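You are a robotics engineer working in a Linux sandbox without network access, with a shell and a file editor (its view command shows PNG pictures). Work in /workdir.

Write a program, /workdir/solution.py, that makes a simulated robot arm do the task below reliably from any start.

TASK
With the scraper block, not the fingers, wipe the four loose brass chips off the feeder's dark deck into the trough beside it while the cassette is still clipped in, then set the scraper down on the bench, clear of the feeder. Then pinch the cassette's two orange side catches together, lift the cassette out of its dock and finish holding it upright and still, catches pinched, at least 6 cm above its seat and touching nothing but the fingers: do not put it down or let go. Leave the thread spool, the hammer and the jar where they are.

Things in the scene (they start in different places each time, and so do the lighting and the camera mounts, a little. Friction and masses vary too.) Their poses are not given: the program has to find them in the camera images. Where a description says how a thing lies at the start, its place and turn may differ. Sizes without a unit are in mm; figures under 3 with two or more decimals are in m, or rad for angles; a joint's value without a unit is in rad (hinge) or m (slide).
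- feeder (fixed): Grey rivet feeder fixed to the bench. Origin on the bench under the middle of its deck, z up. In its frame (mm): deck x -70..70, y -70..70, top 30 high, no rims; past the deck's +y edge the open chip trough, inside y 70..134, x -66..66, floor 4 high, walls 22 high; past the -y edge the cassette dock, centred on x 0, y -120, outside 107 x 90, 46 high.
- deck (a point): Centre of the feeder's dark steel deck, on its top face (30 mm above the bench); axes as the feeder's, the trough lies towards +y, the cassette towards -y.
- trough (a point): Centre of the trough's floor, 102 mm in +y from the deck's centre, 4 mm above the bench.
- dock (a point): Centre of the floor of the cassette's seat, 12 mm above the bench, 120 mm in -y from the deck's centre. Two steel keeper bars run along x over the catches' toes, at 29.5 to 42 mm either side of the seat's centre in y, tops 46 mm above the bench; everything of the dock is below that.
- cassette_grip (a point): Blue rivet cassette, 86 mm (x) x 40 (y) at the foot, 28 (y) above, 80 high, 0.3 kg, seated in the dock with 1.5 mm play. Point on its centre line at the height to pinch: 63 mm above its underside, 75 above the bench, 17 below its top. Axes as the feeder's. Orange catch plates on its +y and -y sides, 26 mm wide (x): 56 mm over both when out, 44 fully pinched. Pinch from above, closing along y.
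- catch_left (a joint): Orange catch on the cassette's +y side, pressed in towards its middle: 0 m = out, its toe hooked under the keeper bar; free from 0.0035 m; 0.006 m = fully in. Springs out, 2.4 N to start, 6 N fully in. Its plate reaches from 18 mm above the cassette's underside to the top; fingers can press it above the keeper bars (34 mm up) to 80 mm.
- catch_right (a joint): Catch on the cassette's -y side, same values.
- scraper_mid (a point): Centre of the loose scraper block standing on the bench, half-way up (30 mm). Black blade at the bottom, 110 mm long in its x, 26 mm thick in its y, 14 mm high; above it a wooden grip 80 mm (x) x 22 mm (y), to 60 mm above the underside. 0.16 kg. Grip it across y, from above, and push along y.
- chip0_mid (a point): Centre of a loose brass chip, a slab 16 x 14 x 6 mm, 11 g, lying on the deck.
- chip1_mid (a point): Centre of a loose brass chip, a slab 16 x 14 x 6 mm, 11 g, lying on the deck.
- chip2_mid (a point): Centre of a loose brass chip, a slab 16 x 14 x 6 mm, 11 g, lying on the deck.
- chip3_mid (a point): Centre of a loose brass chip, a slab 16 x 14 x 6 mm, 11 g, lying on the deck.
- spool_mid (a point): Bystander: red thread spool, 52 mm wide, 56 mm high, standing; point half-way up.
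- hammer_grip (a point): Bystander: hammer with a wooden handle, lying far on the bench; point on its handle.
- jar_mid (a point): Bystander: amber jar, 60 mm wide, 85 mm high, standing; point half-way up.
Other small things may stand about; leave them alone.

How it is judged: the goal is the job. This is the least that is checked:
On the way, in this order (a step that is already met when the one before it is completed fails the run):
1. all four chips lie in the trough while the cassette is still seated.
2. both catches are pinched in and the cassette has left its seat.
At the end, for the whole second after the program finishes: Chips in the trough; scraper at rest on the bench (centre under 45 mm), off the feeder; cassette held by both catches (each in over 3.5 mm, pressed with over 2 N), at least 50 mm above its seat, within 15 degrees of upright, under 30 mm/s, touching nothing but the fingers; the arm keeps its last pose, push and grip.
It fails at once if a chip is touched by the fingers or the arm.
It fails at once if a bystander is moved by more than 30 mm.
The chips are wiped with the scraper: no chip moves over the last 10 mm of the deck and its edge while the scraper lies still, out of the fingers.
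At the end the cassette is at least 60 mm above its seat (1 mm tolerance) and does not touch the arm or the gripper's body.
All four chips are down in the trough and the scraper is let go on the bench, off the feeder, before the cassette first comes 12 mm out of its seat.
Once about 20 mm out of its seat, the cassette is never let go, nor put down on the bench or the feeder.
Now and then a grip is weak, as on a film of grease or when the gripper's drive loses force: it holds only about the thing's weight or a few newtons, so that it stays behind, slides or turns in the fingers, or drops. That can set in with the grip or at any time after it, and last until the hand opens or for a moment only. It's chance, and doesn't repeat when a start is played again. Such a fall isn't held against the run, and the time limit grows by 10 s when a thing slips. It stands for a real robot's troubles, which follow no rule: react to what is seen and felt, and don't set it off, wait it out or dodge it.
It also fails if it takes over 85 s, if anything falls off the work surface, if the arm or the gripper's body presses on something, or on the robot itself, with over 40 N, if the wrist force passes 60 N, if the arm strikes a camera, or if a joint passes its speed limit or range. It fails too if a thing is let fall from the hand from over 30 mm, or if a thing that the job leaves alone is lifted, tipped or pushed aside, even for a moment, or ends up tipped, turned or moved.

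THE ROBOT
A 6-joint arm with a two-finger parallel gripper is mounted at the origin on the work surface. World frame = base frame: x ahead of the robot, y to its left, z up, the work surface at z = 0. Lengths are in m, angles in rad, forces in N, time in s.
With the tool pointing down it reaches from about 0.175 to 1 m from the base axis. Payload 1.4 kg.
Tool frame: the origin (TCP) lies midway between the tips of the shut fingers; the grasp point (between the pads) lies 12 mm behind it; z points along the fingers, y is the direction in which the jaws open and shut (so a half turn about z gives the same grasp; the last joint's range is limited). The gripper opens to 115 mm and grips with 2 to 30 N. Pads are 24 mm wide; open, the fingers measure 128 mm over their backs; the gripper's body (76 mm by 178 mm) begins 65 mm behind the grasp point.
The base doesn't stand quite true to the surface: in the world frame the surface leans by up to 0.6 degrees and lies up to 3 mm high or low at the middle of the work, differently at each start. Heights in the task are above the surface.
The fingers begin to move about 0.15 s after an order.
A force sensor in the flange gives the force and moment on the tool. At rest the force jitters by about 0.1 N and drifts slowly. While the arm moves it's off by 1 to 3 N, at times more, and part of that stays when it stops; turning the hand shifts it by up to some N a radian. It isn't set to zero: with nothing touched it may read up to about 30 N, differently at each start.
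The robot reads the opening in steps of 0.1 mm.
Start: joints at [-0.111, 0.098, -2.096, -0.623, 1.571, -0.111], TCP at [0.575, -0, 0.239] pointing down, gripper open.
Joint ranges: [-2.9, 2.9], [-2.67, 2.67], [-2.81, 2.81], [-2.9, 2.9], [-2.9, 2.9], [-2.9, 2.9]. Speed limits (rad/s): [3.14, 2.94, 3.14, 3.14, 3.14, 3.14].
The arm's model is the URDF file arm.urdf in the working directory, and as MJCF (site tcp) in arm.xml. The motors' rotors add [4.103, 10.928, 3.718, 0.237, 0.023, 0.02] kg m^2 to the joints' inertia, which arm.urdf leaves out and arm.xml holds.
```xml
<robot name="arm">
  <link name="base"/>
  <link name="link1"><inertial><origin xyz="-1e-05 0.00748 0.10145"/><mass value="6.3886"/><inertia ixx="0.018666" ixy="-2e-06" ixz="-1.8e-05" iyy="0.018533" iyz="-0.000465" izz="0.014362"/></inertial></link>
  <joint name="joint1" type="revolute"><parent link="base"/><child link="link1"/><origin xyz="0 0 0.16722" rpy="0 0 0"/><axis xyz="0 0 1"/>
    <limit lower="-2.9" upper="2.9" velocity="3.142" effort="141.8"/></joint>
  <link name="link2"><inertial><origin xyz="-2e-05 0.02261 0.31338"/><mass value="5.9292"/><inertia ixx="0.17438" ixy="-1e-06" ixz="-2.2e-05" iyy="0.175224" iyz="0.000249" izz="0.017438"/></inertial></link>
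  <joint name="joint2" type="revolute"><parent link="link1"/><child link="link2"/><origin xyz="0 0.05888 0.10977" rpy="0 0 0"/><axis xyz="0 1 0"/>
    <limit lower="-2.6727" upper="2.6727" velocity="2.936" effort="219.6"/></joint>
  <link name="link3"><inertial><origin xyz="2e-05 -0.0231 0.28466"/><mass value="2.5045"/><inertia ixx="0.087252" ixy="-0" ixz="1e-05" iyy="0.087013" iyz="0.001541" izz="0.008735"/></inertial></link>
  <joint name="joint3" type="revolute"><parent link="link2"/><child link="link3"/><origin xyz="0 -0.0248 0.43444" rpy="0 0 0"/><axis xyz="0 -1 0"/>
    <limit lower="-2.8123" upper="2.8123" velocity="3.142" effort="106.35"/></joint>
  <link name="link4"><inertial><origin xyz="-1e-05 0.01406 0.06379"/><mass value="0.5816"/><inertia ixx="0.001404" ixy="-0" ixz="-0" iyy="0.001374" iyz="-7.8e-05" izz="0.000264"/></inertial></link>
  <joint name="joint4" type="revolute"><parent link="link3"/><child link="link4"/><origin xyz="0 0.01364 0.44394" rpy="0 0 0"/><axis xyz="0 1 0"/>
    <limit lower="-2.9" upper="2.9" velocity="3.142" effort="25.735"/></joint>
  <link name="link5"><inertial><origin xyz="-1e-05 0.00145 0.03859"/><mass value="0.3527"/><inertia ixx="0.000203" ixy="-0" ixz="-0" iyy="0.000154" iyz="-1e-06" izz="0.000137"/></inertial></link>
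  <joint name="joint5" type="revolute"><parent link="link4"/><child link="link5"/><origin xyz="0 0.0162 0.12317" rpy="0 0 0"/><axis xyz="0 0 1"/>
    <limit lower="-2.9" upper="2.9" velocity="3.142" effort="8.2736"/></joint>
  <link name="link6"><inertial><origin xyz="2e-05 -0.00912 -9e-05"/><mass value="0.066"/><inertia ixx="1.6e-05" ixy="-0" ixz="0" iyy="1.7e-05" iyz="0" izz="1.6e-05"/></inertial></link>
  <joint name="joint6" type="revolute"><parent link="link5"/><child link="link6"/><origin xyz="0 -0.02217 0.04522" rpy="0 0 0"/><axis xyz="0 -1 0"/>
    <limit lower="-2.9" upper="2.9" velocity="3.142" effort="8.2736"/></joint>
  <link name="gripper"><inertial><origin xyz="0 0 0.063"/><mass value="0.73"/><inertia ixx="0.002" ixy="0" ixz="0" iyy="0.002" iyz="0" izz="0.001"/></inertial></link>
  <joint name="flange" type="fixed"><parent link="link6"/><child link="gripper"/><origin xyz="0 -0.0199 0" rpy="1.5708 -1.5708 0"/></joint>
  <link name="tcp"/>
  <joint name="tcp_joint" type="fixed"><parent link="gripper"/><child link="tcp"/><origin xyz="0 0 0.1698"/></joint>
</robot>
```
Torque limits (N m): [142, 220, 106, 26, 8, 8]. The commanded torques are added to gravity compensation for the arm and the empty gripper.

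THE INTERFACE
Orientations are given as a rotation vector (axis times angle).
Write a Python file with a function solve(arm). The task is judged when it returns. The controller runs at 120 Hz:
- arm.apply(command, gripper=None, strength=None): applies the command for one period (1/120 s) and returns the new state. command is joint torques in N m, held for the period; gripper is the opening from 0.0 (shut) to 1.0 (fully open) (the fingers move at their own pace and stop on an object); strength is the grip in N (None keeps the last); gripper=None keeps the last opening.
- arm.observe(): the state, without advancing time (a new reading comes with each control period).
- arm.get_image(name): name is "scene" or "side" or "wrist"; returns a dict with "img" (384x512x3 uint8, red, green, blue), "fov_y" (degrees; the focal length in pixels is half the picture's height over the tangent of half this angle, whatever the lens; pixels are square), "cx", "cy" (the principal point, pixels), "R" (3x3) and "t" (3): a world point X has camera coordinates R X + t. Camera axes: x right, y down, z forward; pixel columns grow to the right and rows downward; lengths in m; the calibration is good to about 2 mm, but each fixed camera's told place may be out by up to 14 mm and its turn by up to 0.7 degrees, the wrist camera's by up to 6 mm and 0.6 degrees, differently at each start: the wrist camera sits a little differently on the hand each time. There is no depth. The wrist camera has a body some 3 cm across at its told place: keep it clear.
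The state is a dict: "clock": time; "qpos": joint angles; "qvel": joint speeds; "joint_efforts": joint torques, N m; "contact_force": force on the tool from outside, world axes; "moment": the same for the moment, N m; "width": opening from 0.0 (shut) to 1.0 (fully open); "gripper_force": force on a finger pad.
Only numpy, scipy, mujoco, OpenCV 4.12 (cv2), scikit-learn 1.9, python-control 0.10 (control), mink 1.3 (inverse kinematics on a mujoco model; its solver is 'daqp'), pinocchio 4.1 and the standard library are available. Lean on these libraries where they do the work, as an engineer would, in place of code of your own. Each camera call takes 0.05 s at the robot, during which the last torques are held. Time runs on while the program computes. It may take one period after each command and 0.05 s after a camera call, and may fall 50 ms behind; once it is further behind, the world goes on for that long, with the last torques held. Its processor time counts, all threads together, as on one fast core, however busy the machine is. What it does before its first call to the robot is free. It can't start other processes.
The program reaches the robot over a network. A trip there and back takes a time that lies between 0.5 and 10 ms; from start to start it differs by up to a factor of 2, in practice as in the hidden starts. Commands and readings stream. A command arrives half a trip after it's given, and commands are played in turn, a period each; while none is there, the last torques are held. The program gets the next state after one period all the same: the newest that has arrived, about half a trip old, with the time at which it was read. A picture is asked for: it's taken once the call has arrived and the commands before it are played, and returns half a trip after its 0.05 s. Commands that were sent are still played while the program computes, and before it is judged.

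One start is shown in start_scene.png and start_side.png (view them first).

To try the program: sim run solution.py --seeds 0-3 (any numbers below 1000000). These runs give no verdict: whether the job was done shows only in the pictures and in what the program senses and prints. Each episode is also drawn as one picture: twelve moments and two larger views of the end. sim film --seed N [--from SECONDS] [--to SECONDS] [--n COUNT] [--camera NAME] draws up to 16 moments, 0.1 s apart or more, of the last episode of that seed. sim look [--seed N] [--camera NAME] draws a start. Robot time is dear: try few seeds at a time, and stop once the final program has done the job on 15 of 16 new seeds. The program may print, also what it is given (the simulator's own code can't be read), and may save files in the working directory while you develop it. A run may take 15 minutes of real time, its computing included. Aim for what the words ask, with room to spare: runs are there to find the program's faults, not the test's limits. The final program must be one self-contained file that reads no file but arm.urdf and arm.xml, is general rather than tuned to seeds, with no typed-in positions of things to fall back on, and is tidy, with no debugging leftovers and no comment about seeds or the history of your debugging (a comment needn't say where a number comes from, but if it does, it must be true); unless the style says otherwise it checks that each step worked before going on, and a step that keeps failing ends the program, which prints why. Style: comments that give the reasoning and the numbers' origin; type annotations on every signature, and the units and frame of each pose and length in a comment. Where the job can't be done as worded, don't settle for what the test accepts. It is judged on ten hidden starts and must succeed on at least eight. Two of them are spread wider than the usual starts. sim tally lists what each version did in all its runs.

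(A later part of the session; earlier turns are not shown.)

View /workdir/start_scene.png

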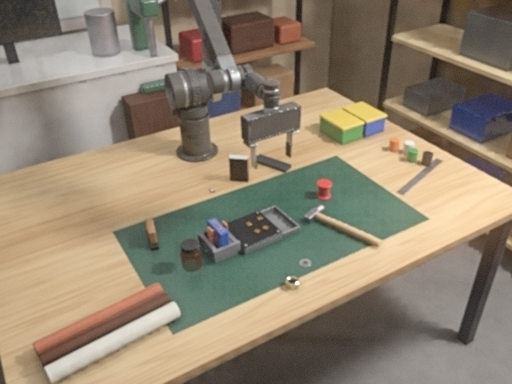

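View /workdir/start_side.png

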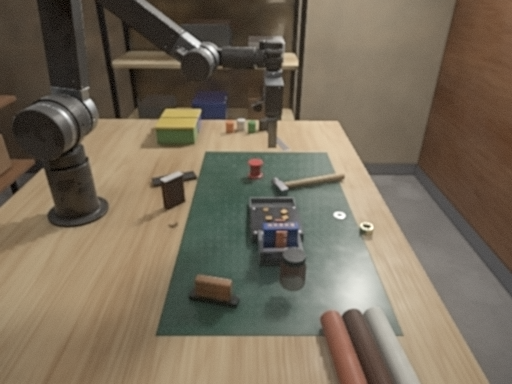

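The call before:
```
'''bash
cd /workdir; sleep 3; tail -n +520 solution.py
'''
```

```text
    tint = sample((view.colour[..., :2].mean(axis=2) - view.colour[..., 2]) * view.clear, pixels)
    warmth = sample(view.warmth * view.clear, pixels)
    # The steel is grey, so its median gives the colour of the light. The first test holds
    # in shade, the second in glare.
    mask = (tint - np.median(tint) > 0.3) | (warmth - np.median(warmth) > 55)
    mask = cv2.morphologyEx(mask.astype(np.uint8), cv2.MORPH_OPEN, np.ones((4, 4))) > 0
    return np.c_[x[mask], y[mask]]


# ======================================================================================
# Scraper
# ======================================================================================
@dataclass
class BoxSamples:
    """Points on one of the scraper's two boxes (m, scraper frame)."""

    box: Array
    edge_points: Array
    edge_directions: Array
    edge_normals: Array     # (points, 2, 3): outward normals of the two faces that meet there
    face_points: Array
    face_normals: Array

    @staticmethod
    def of(box: Array, spacing: float) -> BoxSamples:
        """Sample the box's edges about `spacing` (m) apart, and its faces more thinly."""
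        axes, middle, half = np.eye(3), box.mean(axis=0), (box[1] - box[0]) / 2

        def stations(axis: int, gap: float) -> Array:
            """Offsets from the middle, spread evenly along one axis."""
            count = max(1, round(2 * half[axis] / gap))
            return ((2 * np.arange(count) + 1) / count - 1)[:, None] * half * axes[axis]

        edges, faces = [], []
        for a, b, c in ((0, 1, 2), (1, 2, 0), (2, 0, 1)):
            for u, v in product((axes[b], -axes[b]), (axes[c], -axes[c])):
                edges += [(middle + (u + v) * half + s, axes[a], (u, v)) for s in stations(a, spacing)]
            for normal in (axes[a], -axes[a]):
                faces += [(middle + normal * half + s + t, normal)
                          for s, t in product(stations(b, 1.3 * spacing), stations(c, 1.3 * spacing))]
        return BoxSamples(box, *map(np.array, zip(*edges)), *map(np.array, zip(*faces)))


def hidden(points: Array, eyes: Array, box: Array) -> Array:
    """(N, P): whether the box stands between point p and eye n, all in the box's frame (slab test)."""
    rays = eyes[:, None] - points + 1e-9
    low, high = (box[0] + 1e-4 - points) / rays, (box[1] - 1e-4 - points) / rays
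    enter, leave = np.minimum(low, high), np.maximum(low, high)
    return (np.maximum(np.maximum(enter[..., 0], enter[..., 1]), np.maximum(enter[..., 2], 0))
            < np.minimum(np.minimum(leave[..., 0], leave[..., 1]), leave[..., 2]))


class ScraperMatch:
    """Rates trial poses of the scraper against one picture."""

    def __init__(self, view: View, blur: float, spacing: float) -> None:
        """`blur` (px) sets how far off an edge may be and still count; `spacing` (m) the sampling."""
        self.view, self.blur = view, blur
        self.smooth = cv2.GaussianBlur(view.colour, (0, 0), blur)
        self.parts = [BoxSamples.of(box, spacing) for box in (GRIP, BLADE)]
        red, green, blue = cv2.split(cv2.GaussianBlur(view.colour, (0, 0), 0.7))
        # Wood is redder than green and greener than blue, but less red than the spool. The blade
        # is dark and without colour; glare can make it pale, so pale grey counts a little too.
        self.wood = np.clip(np.minimum((red - green) / 0.1, (green - blue) / 0.06), 0, 1)
        self.wood *= np.clip((0.8 - (red - green)) / 0.2, 0, 1)
        dark, tint = np.clip((float(np.log(150)) - green) / 0.35, 0, 1), np.abs(red - green)
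        self.black = np.maximum(dark * np.clip((0.22 - tint) / 0.12, 0, 1), np.clip((0.1 - tint) * 8, 0, 0.4))

    def __call__(self, trials: Array) -> Array:
        """Score (0..1) of each of N poses: outline on edges, grip on wood and blade on black."""
        view = self.view
        eyes = np.einsum("nji,nj->ni", trials[:, :3, :3], view.camera[:3, 3] - trials[:, :3, 3])
        score = np.ones(len(trials))
        for part, other, material in zip(self.parts, (BLADE, GRIP), (self.wood, self.black)):
            # An edge is on the outline when just one of its two faces is turned to the camera.
            fronts = [eyes @ n.T > (part.edge_points * n).sum(axis=1) for n in part.edge_normals.swapaxes(0, 1)]
            pixels = view.project(place(trials, part.edge_points))
            along = view.project(place(trials, part.edge_points + 0.001 * part.edge_directions)) - pixels
            length = np.linalg.norm(along, axis=2)
            across = along[..., ::-1] * (1, -1) * (1.2 * self.blur / (length + 1e-9))[..., None]
            step = np.linalg.norm(sample(self.smooth, pixels + across) - sample(self.smooth, pixels - across), axis=2)
            weight = length * (fronts[0] != fronts[1]) * ~hidden(part.edge_points, eyes, other)
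            edge = step / (step + 0.25)
            score *= self.mean(edge, weight, pixels)
            if part.box is GRIP:
                # Both of its ends must show too, or any stretch of the hammer's handle would do.
                for end in GRIP[:, 0]:
                    score *= np.sqrt(self.mean(edge, weight * np.isclose(part.edge_points[:, 0], end), pixels))

            front = eyes @ part.face_normals.T - (part.face_points * part.face_normals).sum(axis=1)
            pixels = view.project(place(trials, part.face_points))
            weight = np.maximum(front, 0) * ~hidden(part.face_points, eyes, other)
            score *= np.sqrt(self.mean(sample(material, pixels), weight, pixels))
        return score ** (1 / 4)

    def mean(self, values: Array, weight: Array, pixels: Array) -> Array:
        """Weighted mean of each row over the points in sight; falls when under 40 % of them are."""
        seen = weight * sample(self.view.clear, pixels)
        return (values * seen).sum(axis=1) / np.maximum(seen.sum(axis=1), 0.4 * weight.sum(axis=1) + 1e-9)


def refine_scraper(views: list[View], guess: Pose, spread: Sequence[float]) -> tuple[float, Pose]:
    """Score and pose of the best fit near `guess`, by the cross-entropy method.

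    `spread` is the uncertainty of `guess` (m, then rad) along and about the world's axes.
    """
    rng = np.random.default_rng(0)
    freedoms = np.count_nonzero(spread)
    mean, covariance = np.zeros(6), np.diag(np.square(spread))
    pivot = pose(transform(guess, GRIP.mean(axis=0)))
    rest = relative(pivot, guess)
    for blur in (2.0, 1.0):
        matches = [ScraperMatch(view, blur, 0.012) for view in views]
        for _ in range(freedoms + 2):
            offsets = np.vstack([mean, rng.multivariate_normal(mean, covariance, 40 * freedoms)])
            trials = pivot @ poses(offsets) @ rest
            scores = np.mean([match(trials) for match in matches], axis=0)
            elite = offsets[np.argsort(-scores)[:5 * freedoms]]
            covariance = 0.85 * (elite - mean).T @ (elite - mean) / len(elite) + 0.15 * covariance
            mean = elite.mean(axis=0)
    return float(scores.max()), trials[scores.argmax()]


def over_feeder(points: Array, margin: float) -> Array:
    """Which points (m, feeder frame) lie over the feeder or within `margin` (m) of its outline."""
    return ((np.abs(points[:, 0]) < DECK_HALF + margin)
            & (points[:, 1] > FEEDER_Y[0] - margin) & (points[:, 1] < FEEDER_Y[1] + margin))


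def headroom(points: Array) -> float:
    """Least height (m) of these points (feeder frame) over the bench and the feeder's parts within 2 mm."""
    x, y = points[:, :1], points[:, 1:2]
    x_from, x_to, y_from, y_to, top = FEEDER_PARTS.T
    over = (x > x_from - 0.002) & (x < x_to + 0.002) & (y > y_from - 0.002) & (y < y_to + 0.002)
    return float((points[:, 2] - (over * top).max(axis=1)).min())


def search_scraper(view: View, feeder: Pose, fallen: bool) -> list[Pose]:
    """The likeliest few poses of the scraper in one picture.

    It is sought standing on the bench and, if it has `fallen`, also on its side and on the feeder.
    """
    match = ScraperMatch(view, 2.0, 0.025)
    size = view.pixel_size(view.on_plane(view.centre[None], np.eye(4), GRIP[1, 2])[0])
    # Only wood that is within a blade's half length of something black is worth trying.
    near_black = cv2.blur((match.black > 0.5) * view.clear, (int(0.11 / size),) * 2) > 0.02
    likely = (cv2.blur(match.wood, (int(0.012 / size),) * 2) * view.clear > 0.7) & near_black
    stride = max(1, round(0.008 / size))
    pixels = np.argwhere(likely[::stride, ::stride])[:, ::-1] * stride

    # For each way of resting: the scraper's pose relative to the middle of the grip's upper
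    # face, that face's height above the support (m), and the turns to try (rad).
    turns = np.arange(24) * np.pi / 12
    ways = [(pose((0, 0, -GRIP[1, 2])), GRIP[1, 2], turns[:12])]
    if fallen:
        ways.append((pose((0, GRIP[:, 2].mean(), -GRIP[1, 1]), (np.pi / 2, 0, 0)), GRIP[1, 1] + BLADE[1, 1], turns))
    best = []
    for from_face, height, angles in ways:
        places = view.on_plane(pixels, feeder, height)
        on_feeder = over_feeder(places, 0.0)
        places[on_feeder] = view.on_plane(pixels[on_feeder], feeder, height + DECK_TOP)
        places = places if fallen else places[~on_feeder]
        if len(places) == 0:
            continue
        trials = feeder @ poses(np.array([[*p, 0, 0, a] for p in places for a in angles])) @ from_face
        scores = np.concatenate([match(chunk) for chunk in np.array_split(trials, len(trials) // 500 + 1)])
        for _ in range(3):
            if scores.max() > 0.3:
                best.append(trials[scores.argmax()])
                scores[np.linalg.norm(trials[:, :3, 3] - best[-1][:3, 3], axis=1) < 0.05] = 0
    return best


def grip_end(view: View, scraper: Pose) -> float:
    """Where the wood seems to meet the blade, along x of the pose the held scraper should have (m).

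    The camera sees this spot at a slant, so it shifts by about 0.2 mm for each mm that the
    scraper slides and 0.5 mm for each degree that it turns, whatever lies behind it.
    """
    x, y = np.meshgrid(np.arange(0.033, 0.050, 0.0001), np.linspace(-0.006, 0.006, 13))
    pixels = view.project(transform(scraper, np.dstack([x, y, np.full_like(x, BLADE[1, 2])])))
    fall = -np.gradient(sample(cv2.GaussianBlur(view.warmth, (0, 0), 1.5), pixels).mean(axis=0))
    return float(np.average(x[0], weights=np.maximum(fall - 0.6 * fall.max(), 1e-9)))


def clutter(views: list[View], bench: Pose, around: Pose) -> Array:
    """Points (N, 3) of the bench within 0.25 m of `around` where no picture shows bare mat or wood (m, world)."""
    middle = relative(bench, around)[:2, 3]
    x, y = np.meshgrid(*(m + np.arange(-0.25, 0.25, 0.005) for m in middle))
    points = transform(bench, np.dstack([x, y, 0 * x]))
    bare = np.zeros(x.shape, bool)
    for view in views:
        pixels = view.project(points)
        red, green, blue = cv2.split(sample(view.colour, pixels))
        mat = (green - red > 0.08) & (green > blue)
        wood = (green > np.log(130)) & (red - green > 0.04) & (red - green < 0.35) & (green - blue > 0.04)
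        bare |= (mat | wood) & (sample(view.clear, pixels) > 0.5)
    # Slivers, such as the mat's border, are no obstacles; nor is whatever stands at `around`.
    taken = cv2.morphologyEx((~bare).astype(np.uint8), cv2.MORPH_OPEN, np.ones((3, 3))) > 0
    return points[taken & (np.hypot(x - middle[0], y - middle[1]) > 0.07)]


# ======================================================================================
# The job
# ======================================================================================
first_item = itemgetter(0)     # sorts (score, pose) pairs by their score


def end_grasp(tilt: float) -> Pose:
    """Tool pose in the scraper frame for holding the wooden grip by its ends, tipped by `tilt` (rad)."""
    return pose((0, 0, 0.035), (0, 0, np.pi / 2)) @ DOWN @ pose(rotvec=(0, tilt, 0))


class Job:
    """The steps of the task, each checked by sight or touch before the next begins."""

    # Tool height for travel (m): a held scraper then clears the cassette (92 mm) and the
    # jar (85 mm) by about 25 mm.
    TRAVEL_HEIGHT = 0.150
    # Fingertips 30 mm above the blade's underside: deep in the hand, yet far above the chips.
    SCRAPER_GRASP = pose((0, 0, 0.030)) @ DOWN      # tool pose, scraper frame
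    # Fingertips 46 mm above the cassette's underside, which is 12 mm above the keeper bars.
    CASSETTE_GRASP = pose((0, 0, 0.046)) @ DOWN     # tool pose, cassette frame
    # Width of the thing and opening for the approach (m): 11 to 12 mm to spare on either side.
    ACROSS_GRIP, ALONG_GRIP, OVER_CATCHES = (0.022, 0.044), (0.080, 0.104), (PINCHED_WIDTH, 0.080)
    # In recorded pictures the scraper scored 0.59 to 0.76 from close by, and other things
    # on the bench up to 0.54 in the survey.
    LIKELY_MATCH, SURE_MATCH = 0.55, 0.62
    TRIAL_LIFT = 0.010      # m; shows a weak grip while the thing can still just be set back
    LIFT = 0.072            # m above the seat; 60 mm are asked for
    ATTEMPTS = 7            # more would not fit into the time allowed
    # Tool x, y (m, world) for pictures from above: straight ahead first, then further out.
    NEAR_SURVEY = ((0.60, 0.24), (0.60, 0.0), (0.60, -0.24))
    FAR_SURVEY = ((0.50, -0.50), (0.74, -0.25), (0.74, 0.25), (0.50, 0.50))

    def __init__(self, robot: Robot) -> None:
        self.robot = robot
        self.mount_fix = np.eye(4)          # true camera pose in the frame of the told one
        self.camera_in_tool = np.eye(4)
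        self.overview: list[View] = []      # the first survey
        self.feeder = np.eye(4)             # its z = 0 plane is the bench
        self.parking = np.eye(4)            # the scraper's first pose: a place known to be free
        self.chips: Array | None = None     # see `chips_on_deck`; None once they may have moved
        self.last_left: Pose | None = None  # where the scraper was set down; None after a fall
        self.held_width = 0.0               # m, of the thing in the hand
        self.grip_mark = 0.0                # `grip_end` just after the scraper was gripped

    def run(self) -> None:
        """Do the whole job."""
        self.overview = self.survey(self.NEAR_SURVEY)
        self.measure_feeder()
        self.parking = self.find_scraper(self.overview, fallen=False)
        self.clear_deck()
        self.take_cassette()

    def say(self, text: str) -> None:
        """Report progress with the robot's time."""
        print(f"{self.robot.state['clock']:5.1f} s  {text}")

    # ---- Looking ---------------------------------------------------------------------
    def look(self) -> View:
        """A wrist picture from where the arm is."""
        view = self.robot.look(self.mount_fix)
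        self.camera_in_tool = relative(view.tool, view.camera)
        return view

    def look_at(self, point: Array, distance: float, yaw: float, lean: float = 0.0) -> View:
        """Picture world `point` from `distance` (m), with the hand headed `yaw` (rad).
< truncated lines 269-415 >
...parking
        for _ in range(self.ATTEMPTS):
            self.last_left = scraper
            try:
                self.use_scraper(scraper)
            except Slip as reason:
                self.say(f"trouble with the scraper: {reason}")
                self.withdraw(self.held_width + 0.022)
            score = 0.0
            if self.last_left is not None:
                score, scraper = self.inspect_scraper(self.last_left)
            if score < self.LIKELY_MATCH:
                self.chips = None   # a falling scraper may have struck them
                scraper = self.find_scraper(self.survey(self.NEAR_SURVEY), fallen=True)
            parked = self.is_parked(scraper)
            if parked and self.chips is None:
                self.check_chips()
            if parked and len(self.chips) == 0:
                return
        raise Abort("the deck could not be cleared and the scraper parked")

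    def is_parked(self, scraper: Pose) -> bool:
        """Whether the scraper is down on the bench, at its first place or else 15 mm clear of the feeder."""
        # Points along the middle of its underside and of its top, feeder frame.
        outline = transform(relative(self.feeder, scraper), np.vstack(
            [np.linspace((BLADE[0, 0], 0, z), (BLADE[1, 0], 0, z), 12) for z in (0, GRIP[1, 2])]))
        at_first_place = np.linalg.norm(scraper[:3, 3] - self.parking[:3, 3]) < 0.010
        clear = not over_feeder(outline, BLADE[1, 1] + 0.015).any()
        # Standing, its centre is 30 mm up; any higher and it rests on something.
        return bool((at_first_place or clear) and outline[:, 2].mean() < 0.036)

    def check_chips(self) -> None:
        """Look at deck and trough from the trough's side, where the deck's edge hides nothing."""
        view = self.look_at(transform(self.feeder, (0, 0.085, 0.02)), 0.33,
                            heading(facing(self.feeder, azimuth(self.feeder))))
        left = self.chips_on_deck(view)
        self.chips = left if len(left) > 40 else left[:0]   # even a chip on edge shows 84 mm^2
        inside = len(brass(view, self.feeder, (DECK_HALF, TROUGH_END_Y), TROUGH_FLOOR + CHIP_HEIGHT))
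        self.say(f"brass on the deck: {len(left)} mm^2, in the trough: {inside} mm^2")
        # Chips may lie on each other or on edge, so their area is only a rough count.
        if len(self.chips) == 0 and inside * 1e-6 < CHIP_AREA:
            raise Abort("the chips have left the deck but are not in the trough")

    def use_scraper(self, scraper: Pose) -> None:
        """One trip with the scraper: wipe if it stands and the chips' places are known, then park it."""
        if scraper[2, 2] < 0.7:
            self.stand_up(scraper)
            return
        scraper = facing(scraper, azimuth(scraper))
        self.grasp(scraper @ self.SCRAPER_GRASP, self.ACROSS_GRIP)
        self.last_left = None
        self.grip_mark = self.read_grip_mark()
        self.lift_scraper(scraper)
        if self.chips is not None and len(self.chips) > 0:
            self.lift_scraper(self.wipe())
        tool = self.parking @ self.SCRAPER_GRASP
        self.carry(raised(tool, self.TRAVEL_HEIGHT))
        self.land(tool, self.scraper_is_secure())
        self.release(self.parking, self.SCRAPER_GRASP)

    def read_grip_mark(self) -> float:
        """Take a picture of the held scraper and return its `grip_end` (m)."""
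        view = self.look()
        return grip_end(view, view.tool @ np.linalg.inv(self.SCRAPER_GRASP))

    def scraper_is_secure(self) -> bool:
        """Whether the grip is firm and the scraper has moved less than about 3 mm or 1.2 degrees in it."""
        shift = abs(self.read_grip_mark() - self.grip_mark)
        if self.hand_is_empty():
            raise Slip("it fell out of the fingers")
        return shift < 0.0006 and self.robot.grip_is_firm

    def lift_scraper(self, scraper: Pose) -> None:
        """Raise the scraper from `scraper` to travel height; set it back if the grip proves weak."""
        tool = scraper @ self.SCRAPER_GRASP
        for height in (tool[2, 3] + self.TRIAL_LIFT, self.TRAVEL_HEIGHT):
            self.carry(raised(tool, height), 0.3)
            if not self.scraper_is_secure():
                self.land(tool, sure=height < self.TRAVEL_HEIGHT)
                self.release(scraper, self.SCRAPER_GRASP)
                raise Slip("it slid while being lifted")

    def wipe(self) -> Pose:
        """Push the chips over the deck's edge in one stroke; returns where the scraper then stands."""
        robot = self.robot
        low, high = self.chips.min(axis=0), self.chips.max(axis=0)
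        # Centre the blade on the chips; if they are spread wider than it, take one side first.
        x = np.clip(min((low[0] + high[0]) / 2, low[0] + 0.048), -0.02, 0.02)
        # Land on the deck's rear third, 12 mm or more behind the chips if the deck reaches that far.
        y = np.clip(low[1] - BLADE[1, 1] - 0.012, BLADE[1, 1] - DECK_HALF, -0.040)
        if y + BLADE[1, 1] > low[1] - 0.001:
            raise Abort("a chip lies too near the dock for the blade to get behind it")

        def on_deck(along: float, above: float = 0.0) -> Pose:
            """Scraper pose at feeder y = `along`, `above` the deck (m)."""
            return facing(self.feeder @ pose((x, along, DECK_TOP + above)), azimuth(self.feeder))

        self.carry(raised(on_deck(y) @ self.SCRAPER_GRASP, self.TRAVEL_HEIGHT))
        secure = self.scraper_is_secure()
        early = self.land(on_deck(y) @ self.SCRAPER_GRASP, secure)
        if not secure or early > 0.004 or not self.scraper_is_secure():
            self.release(on_deck(y), self.SCRAPER_GRASP)
            raise Slip("it slid on the way to the deck")

        # The blade skims 1.5 mm over the deck, as felt: it cannot ride up a 6 mm chip, and
        # no drag loads the grip. The stroke ends with its face 18 mm past the edge, so that the
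        # chips leave at about 0.16 m/s and land clear of the wall, while its back stays over the deck.
        skim = early + 0.0015
        self.chips = None
        self.carry(on_deck(y, skim) @ self.SCRAPER_GRASP)
        self.carry(on_deck(DECK_HALF + 0.018 - BLADE[1, 1], skim) @ self.SCRAPER_GRASP, 0.2)
        # Back onto the deck before lifting, so that a scraper left behind does not tip into the trough.
        self.carry(on_deck(0.02, skim) @ self.SCRAPER_GRASP, 0.2)
        return on_deck(0.02, early)

    def stand_up(self, scraper: Pose) -> None:
        """Bring a toppled scraper to the parking place and, if it is still needed, stand it up there.

        It is fetched from straight above, which needs no room beside it. At the parking place
        it is taken again with the hand tipped 45 degrees, and turned until the hand is tipped
        45 degrees the other way.
        """
        # Of the four ways to hold its ends square to its flat side, take the one that points
        # down and heads away from the base.
        ways = [(scraper @ pose(rotvec=(0, 0, half_turn)), side) for half_turn in (0, np.pi) for side in (-1, 1)]
        wanted = (pose(rotvec=(0, 0, azimuth(scraper))) @ DOWN)[:3, :3]
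        scraper, side = max(ways, key=lambda w: np.sum((w[0] @ end_grasp(w[1] * np.pi / 2))[:3, :3] * wanted))
        flat = self.free_grasp(scraper, end_grasp(side * np.pi / 2))
        self.grasp(scraper @ flat, self.ALONG_GRIP)
        self.last_left = None
        self.carry(raised(self.robot.target, self.TRAVEL_HEIGHT), 0.25)
        tilt = -side * np.pi / 4
        lying = self.roomiest_tool(tilt, BLADE[1, 1]) @ np.linalg.inv(end_grasp(-tilt))
        self.carry(raised(lying @ flat, self.TRAVEL_HEIGHT))
        self.land(lying @ flat, sure=False)
        self.release(lying, flat)

        score, found = self.inspect_scraper(lying)
        if score < self.LIKELY_MATCH:
            raise Slip("it does not lie where it was put")
        if self.chips is None:
            self.check_chips()
        if len(self.chips) == 0:
            return
        self.grasp(facing(found, heading(lying)) @ end_grasp(-tilt), self.ALONG_GRIP)
        self.last_left = None
        standing = self.roomiest_tool(-tilt, end_grasp(0)[2, 3]) @ np.linalg.inv(end_grasp(-tilt))
        self.carry(raised(self.robot.target, 0.10), 0.25)
        self.carry(raised(standing @ end_grasp(-tilt), 0.10))
        self.land(standing @ end_grasp(-tilt), sure=False)
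        self.release(standing, end_grasp(-tilt))

    def free_grasp(self, scraper: Pose, grasp: Pose) -> Pose:
        """The end grasp (scraper frame) nearest `grasp` whose fingertips close clear of the feeder and chips."""
        sweep = np.array(list(product((-0.012, 0, 0.012), np.arange(0.040, 0.060, 0.003), (0,))))
        sweep = np.vstack([sweep, sweep * (1, -1, 1)])      # where the fingertips pass, tool frame
        # Deepest first: from 3 mm past the middle of the 22 mm grip to 6 mm short of it.
        for depth, aside in product((0.003, 0, -0.003, -0.006), (0, -0.006, 0.006, 0.012)):
            trial = pose((0, 0, aside)) @ grasp @ pose((0, 0, depth))
            tool = relative(self.feeder, scraper @ trial)
            if tool[2, 2] < -0.7 and headroom(transform(tool, sweep)) > 0.002:
                return trial
        raise Abort("the scraper has fallen so that it cannot be gripped")

    def roomiest_tool(self, tilt: float, height: float) -> Pose:
        """Tool pose `height` (m) above the parking place, tipped by `tilt` (rad), its body over bare bench."""
        obstacles = clutter(self.overview, self.feeder, self.parking)
        spot = relative(self.feeder, self.parking)[:2, 3]
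        outward = azimuth(self.parking) - heading(self.feeder)

        def tool(turn: float) -> Pose:
            """The pose, headed `turn` (rad) off the line from the base."""
            return self.feeder @ pose((*spot, height), (0, 0, outward + turn)) @ DOWN @ pose(rotvec=(0, tilt, 0))

        def room(turn: float) -> float:
            """Gap (m) from the body's long axis to the nearest obstacle; beyond 0.12 m, a small turn counts more."""
            body = transform(tool(turn), np.linspace((0, -0.089, -0.11), (0, 0.089, -0.11), 7))
            gaps = np.linalg.norm(body[:, None, :2] - obstacles[:, :2], axis=2)
            return float(gaps.min(initial=0.12)) - 0.005 * abs(turn)

        # Fingers that point away from the base would bring the forearm's end down to the bench.
        turns = [turn for turn in np.linspace(-2.0, 2.0, 21) if np.sin(tilt) * np.cos(turn) < 0.2]
        return tool(max(turns, key=room))

    # ---- Cassette --------------------------------------------------------------------
    def take_cassette(self) -> None:
        """Pinch and lift the cassette, and again if it stays behind or falls back into the dock."""
        seat = facing(self.feeder @ SEAT, azimuth(self.feeder))
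        for attempt in range(self.ATTEMPTS):
            top = transform(seat, RIVETS[2])
            if attempt == 0:
                cassette = fit_cassette([self.look_at(top, 0.24, heading(seat))], seat, (0.003, 0.003, 0, 0, 0, 0.04))
            else:
                views = [self.look_at(top, 0.28, heading(seat), lean) for lean in (-0.3, 0.3, 0.0)]
                cassette = fit_cassette(views, seat @ pose((0, 0, 0.012)), (0.015, 0.025, 0.025, 0, 0.3, 0.2))
            if cassette is None:
                raise Abort("the cassette is not to be seen in its dock")
            self.say(f"cassette {(1000 * relative(seat, cassette)[:3, 3]).round(1)} mm off its seat")
            try:
                self.lift_cassette(cassette, seat)
                return
            except Slip as reason:
                self.say(f"trouble with the cassette: {reason}")
                self.withdraw(self.OVER_CATCHES[1])
        raise Abort("the cassette could not be lifted out")

    def cassette_in_hand(self) -> Pose | None:
        """The held cassette's pose in the tool frame; None if it is not seen there."""
        view = self.look()
        if self.hand_is_empty():
            raise Slip("it fell out of the fingers")
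        expected = view.tool @ np.linalg.inv(self.CASSETTE_GRASP)
        cassette = fit_cassette([view], expected, (0.005, 0.002, 0.03, 0, 0.4, 0.03))
        return None if cassette is None else relative(view.tool, cassette)

    def lift_cassette(self, cassette: Pose, seat: Pose) -> None:
        """Pinch the cassette where it is and hold it upright over its seat."""
        robot = self.robot
        tool = cassette @ self.CASSETTE_GRASP
        self.grasp(tool, self.OVER_CATCHES)
        first = self.cassette_in_hand()
        if first is None:
            raise Slip("it is not seen between the fingers")

        def moved(before: Pose, after: Pose | None, limit: float) -> bool:
            """Whether a rivet has shifted by more than `limit` (m) between two sightings."""
            return after is None or np.abs(transform(after, RIVETS) - transform(before, RIVETS)).max() > limit

        # The trial lift stays under the 20 mm beyond which it may not be put back.
        snagged = robot.move_guarded(pose(seat[:3, 2] * self.TRIAL_LIFT) @ tool, 0.06, 15.0)
        if snagged or moved(first, self.cassette_in_hand(), 0.003) or not robot.grip_is_firm:
            robot.move_guarded(tool, 0.04, 8.0)
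            raise Slip("it did not come up with the hand")

        # From here on the fingers stay shut while they hold it. It is kept right over the
        # dock, and the hand makes up for any slide or turn until it is seen to be at rest.
        goal, seen = seat @ pose((0, 0, self.LIFT)), first
        self.carry(goal @ self.CASSETTE_GRASP, 0.12)
        for _ in range(20):
            before, seen = seen, self.cassette_in_hand()
            if seen is None:
                seen = before
                continue
            error = relative(goal, robot.tool @ seen)
            if error[2, 3] < -0.005 or turn_angle(error) > np.radians(6):
                self.say("the cassette has moved in the fingers; making up for it")
                self.carry(goal @ np.linalg.inv(seen), 0.08)
            elif not moved(before, seen, 0.001) and robot.width < PINCHED_WIDTH + 0.002:
                robot.hold(0.15)    # ends on a settled command, which the arm then keeps
                if not self.hand_is_empty():
                    self.say(f"done: cassette pinched, {1000 * (self.LIFT + error[2, 3]):.0f} mm above its seat")
                    return
        raise Abort("the cassette is in the hand, but not pinched and at rest; it may not be put down again")


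def solve(arm: Any) -> None:
    """Entry point: do the job, or print why it could not be done."""
    cv2.setNumThreads(1)    # all threads' time is counted, so more would gain nothing
    np.set_printoptions(suppress=True)
    robot = Robot(arm)
    try:
        Job(robot).run()
    except Abort as reason:
        print(f"stopped: {reason}")
        robot.hold(0.3)
```

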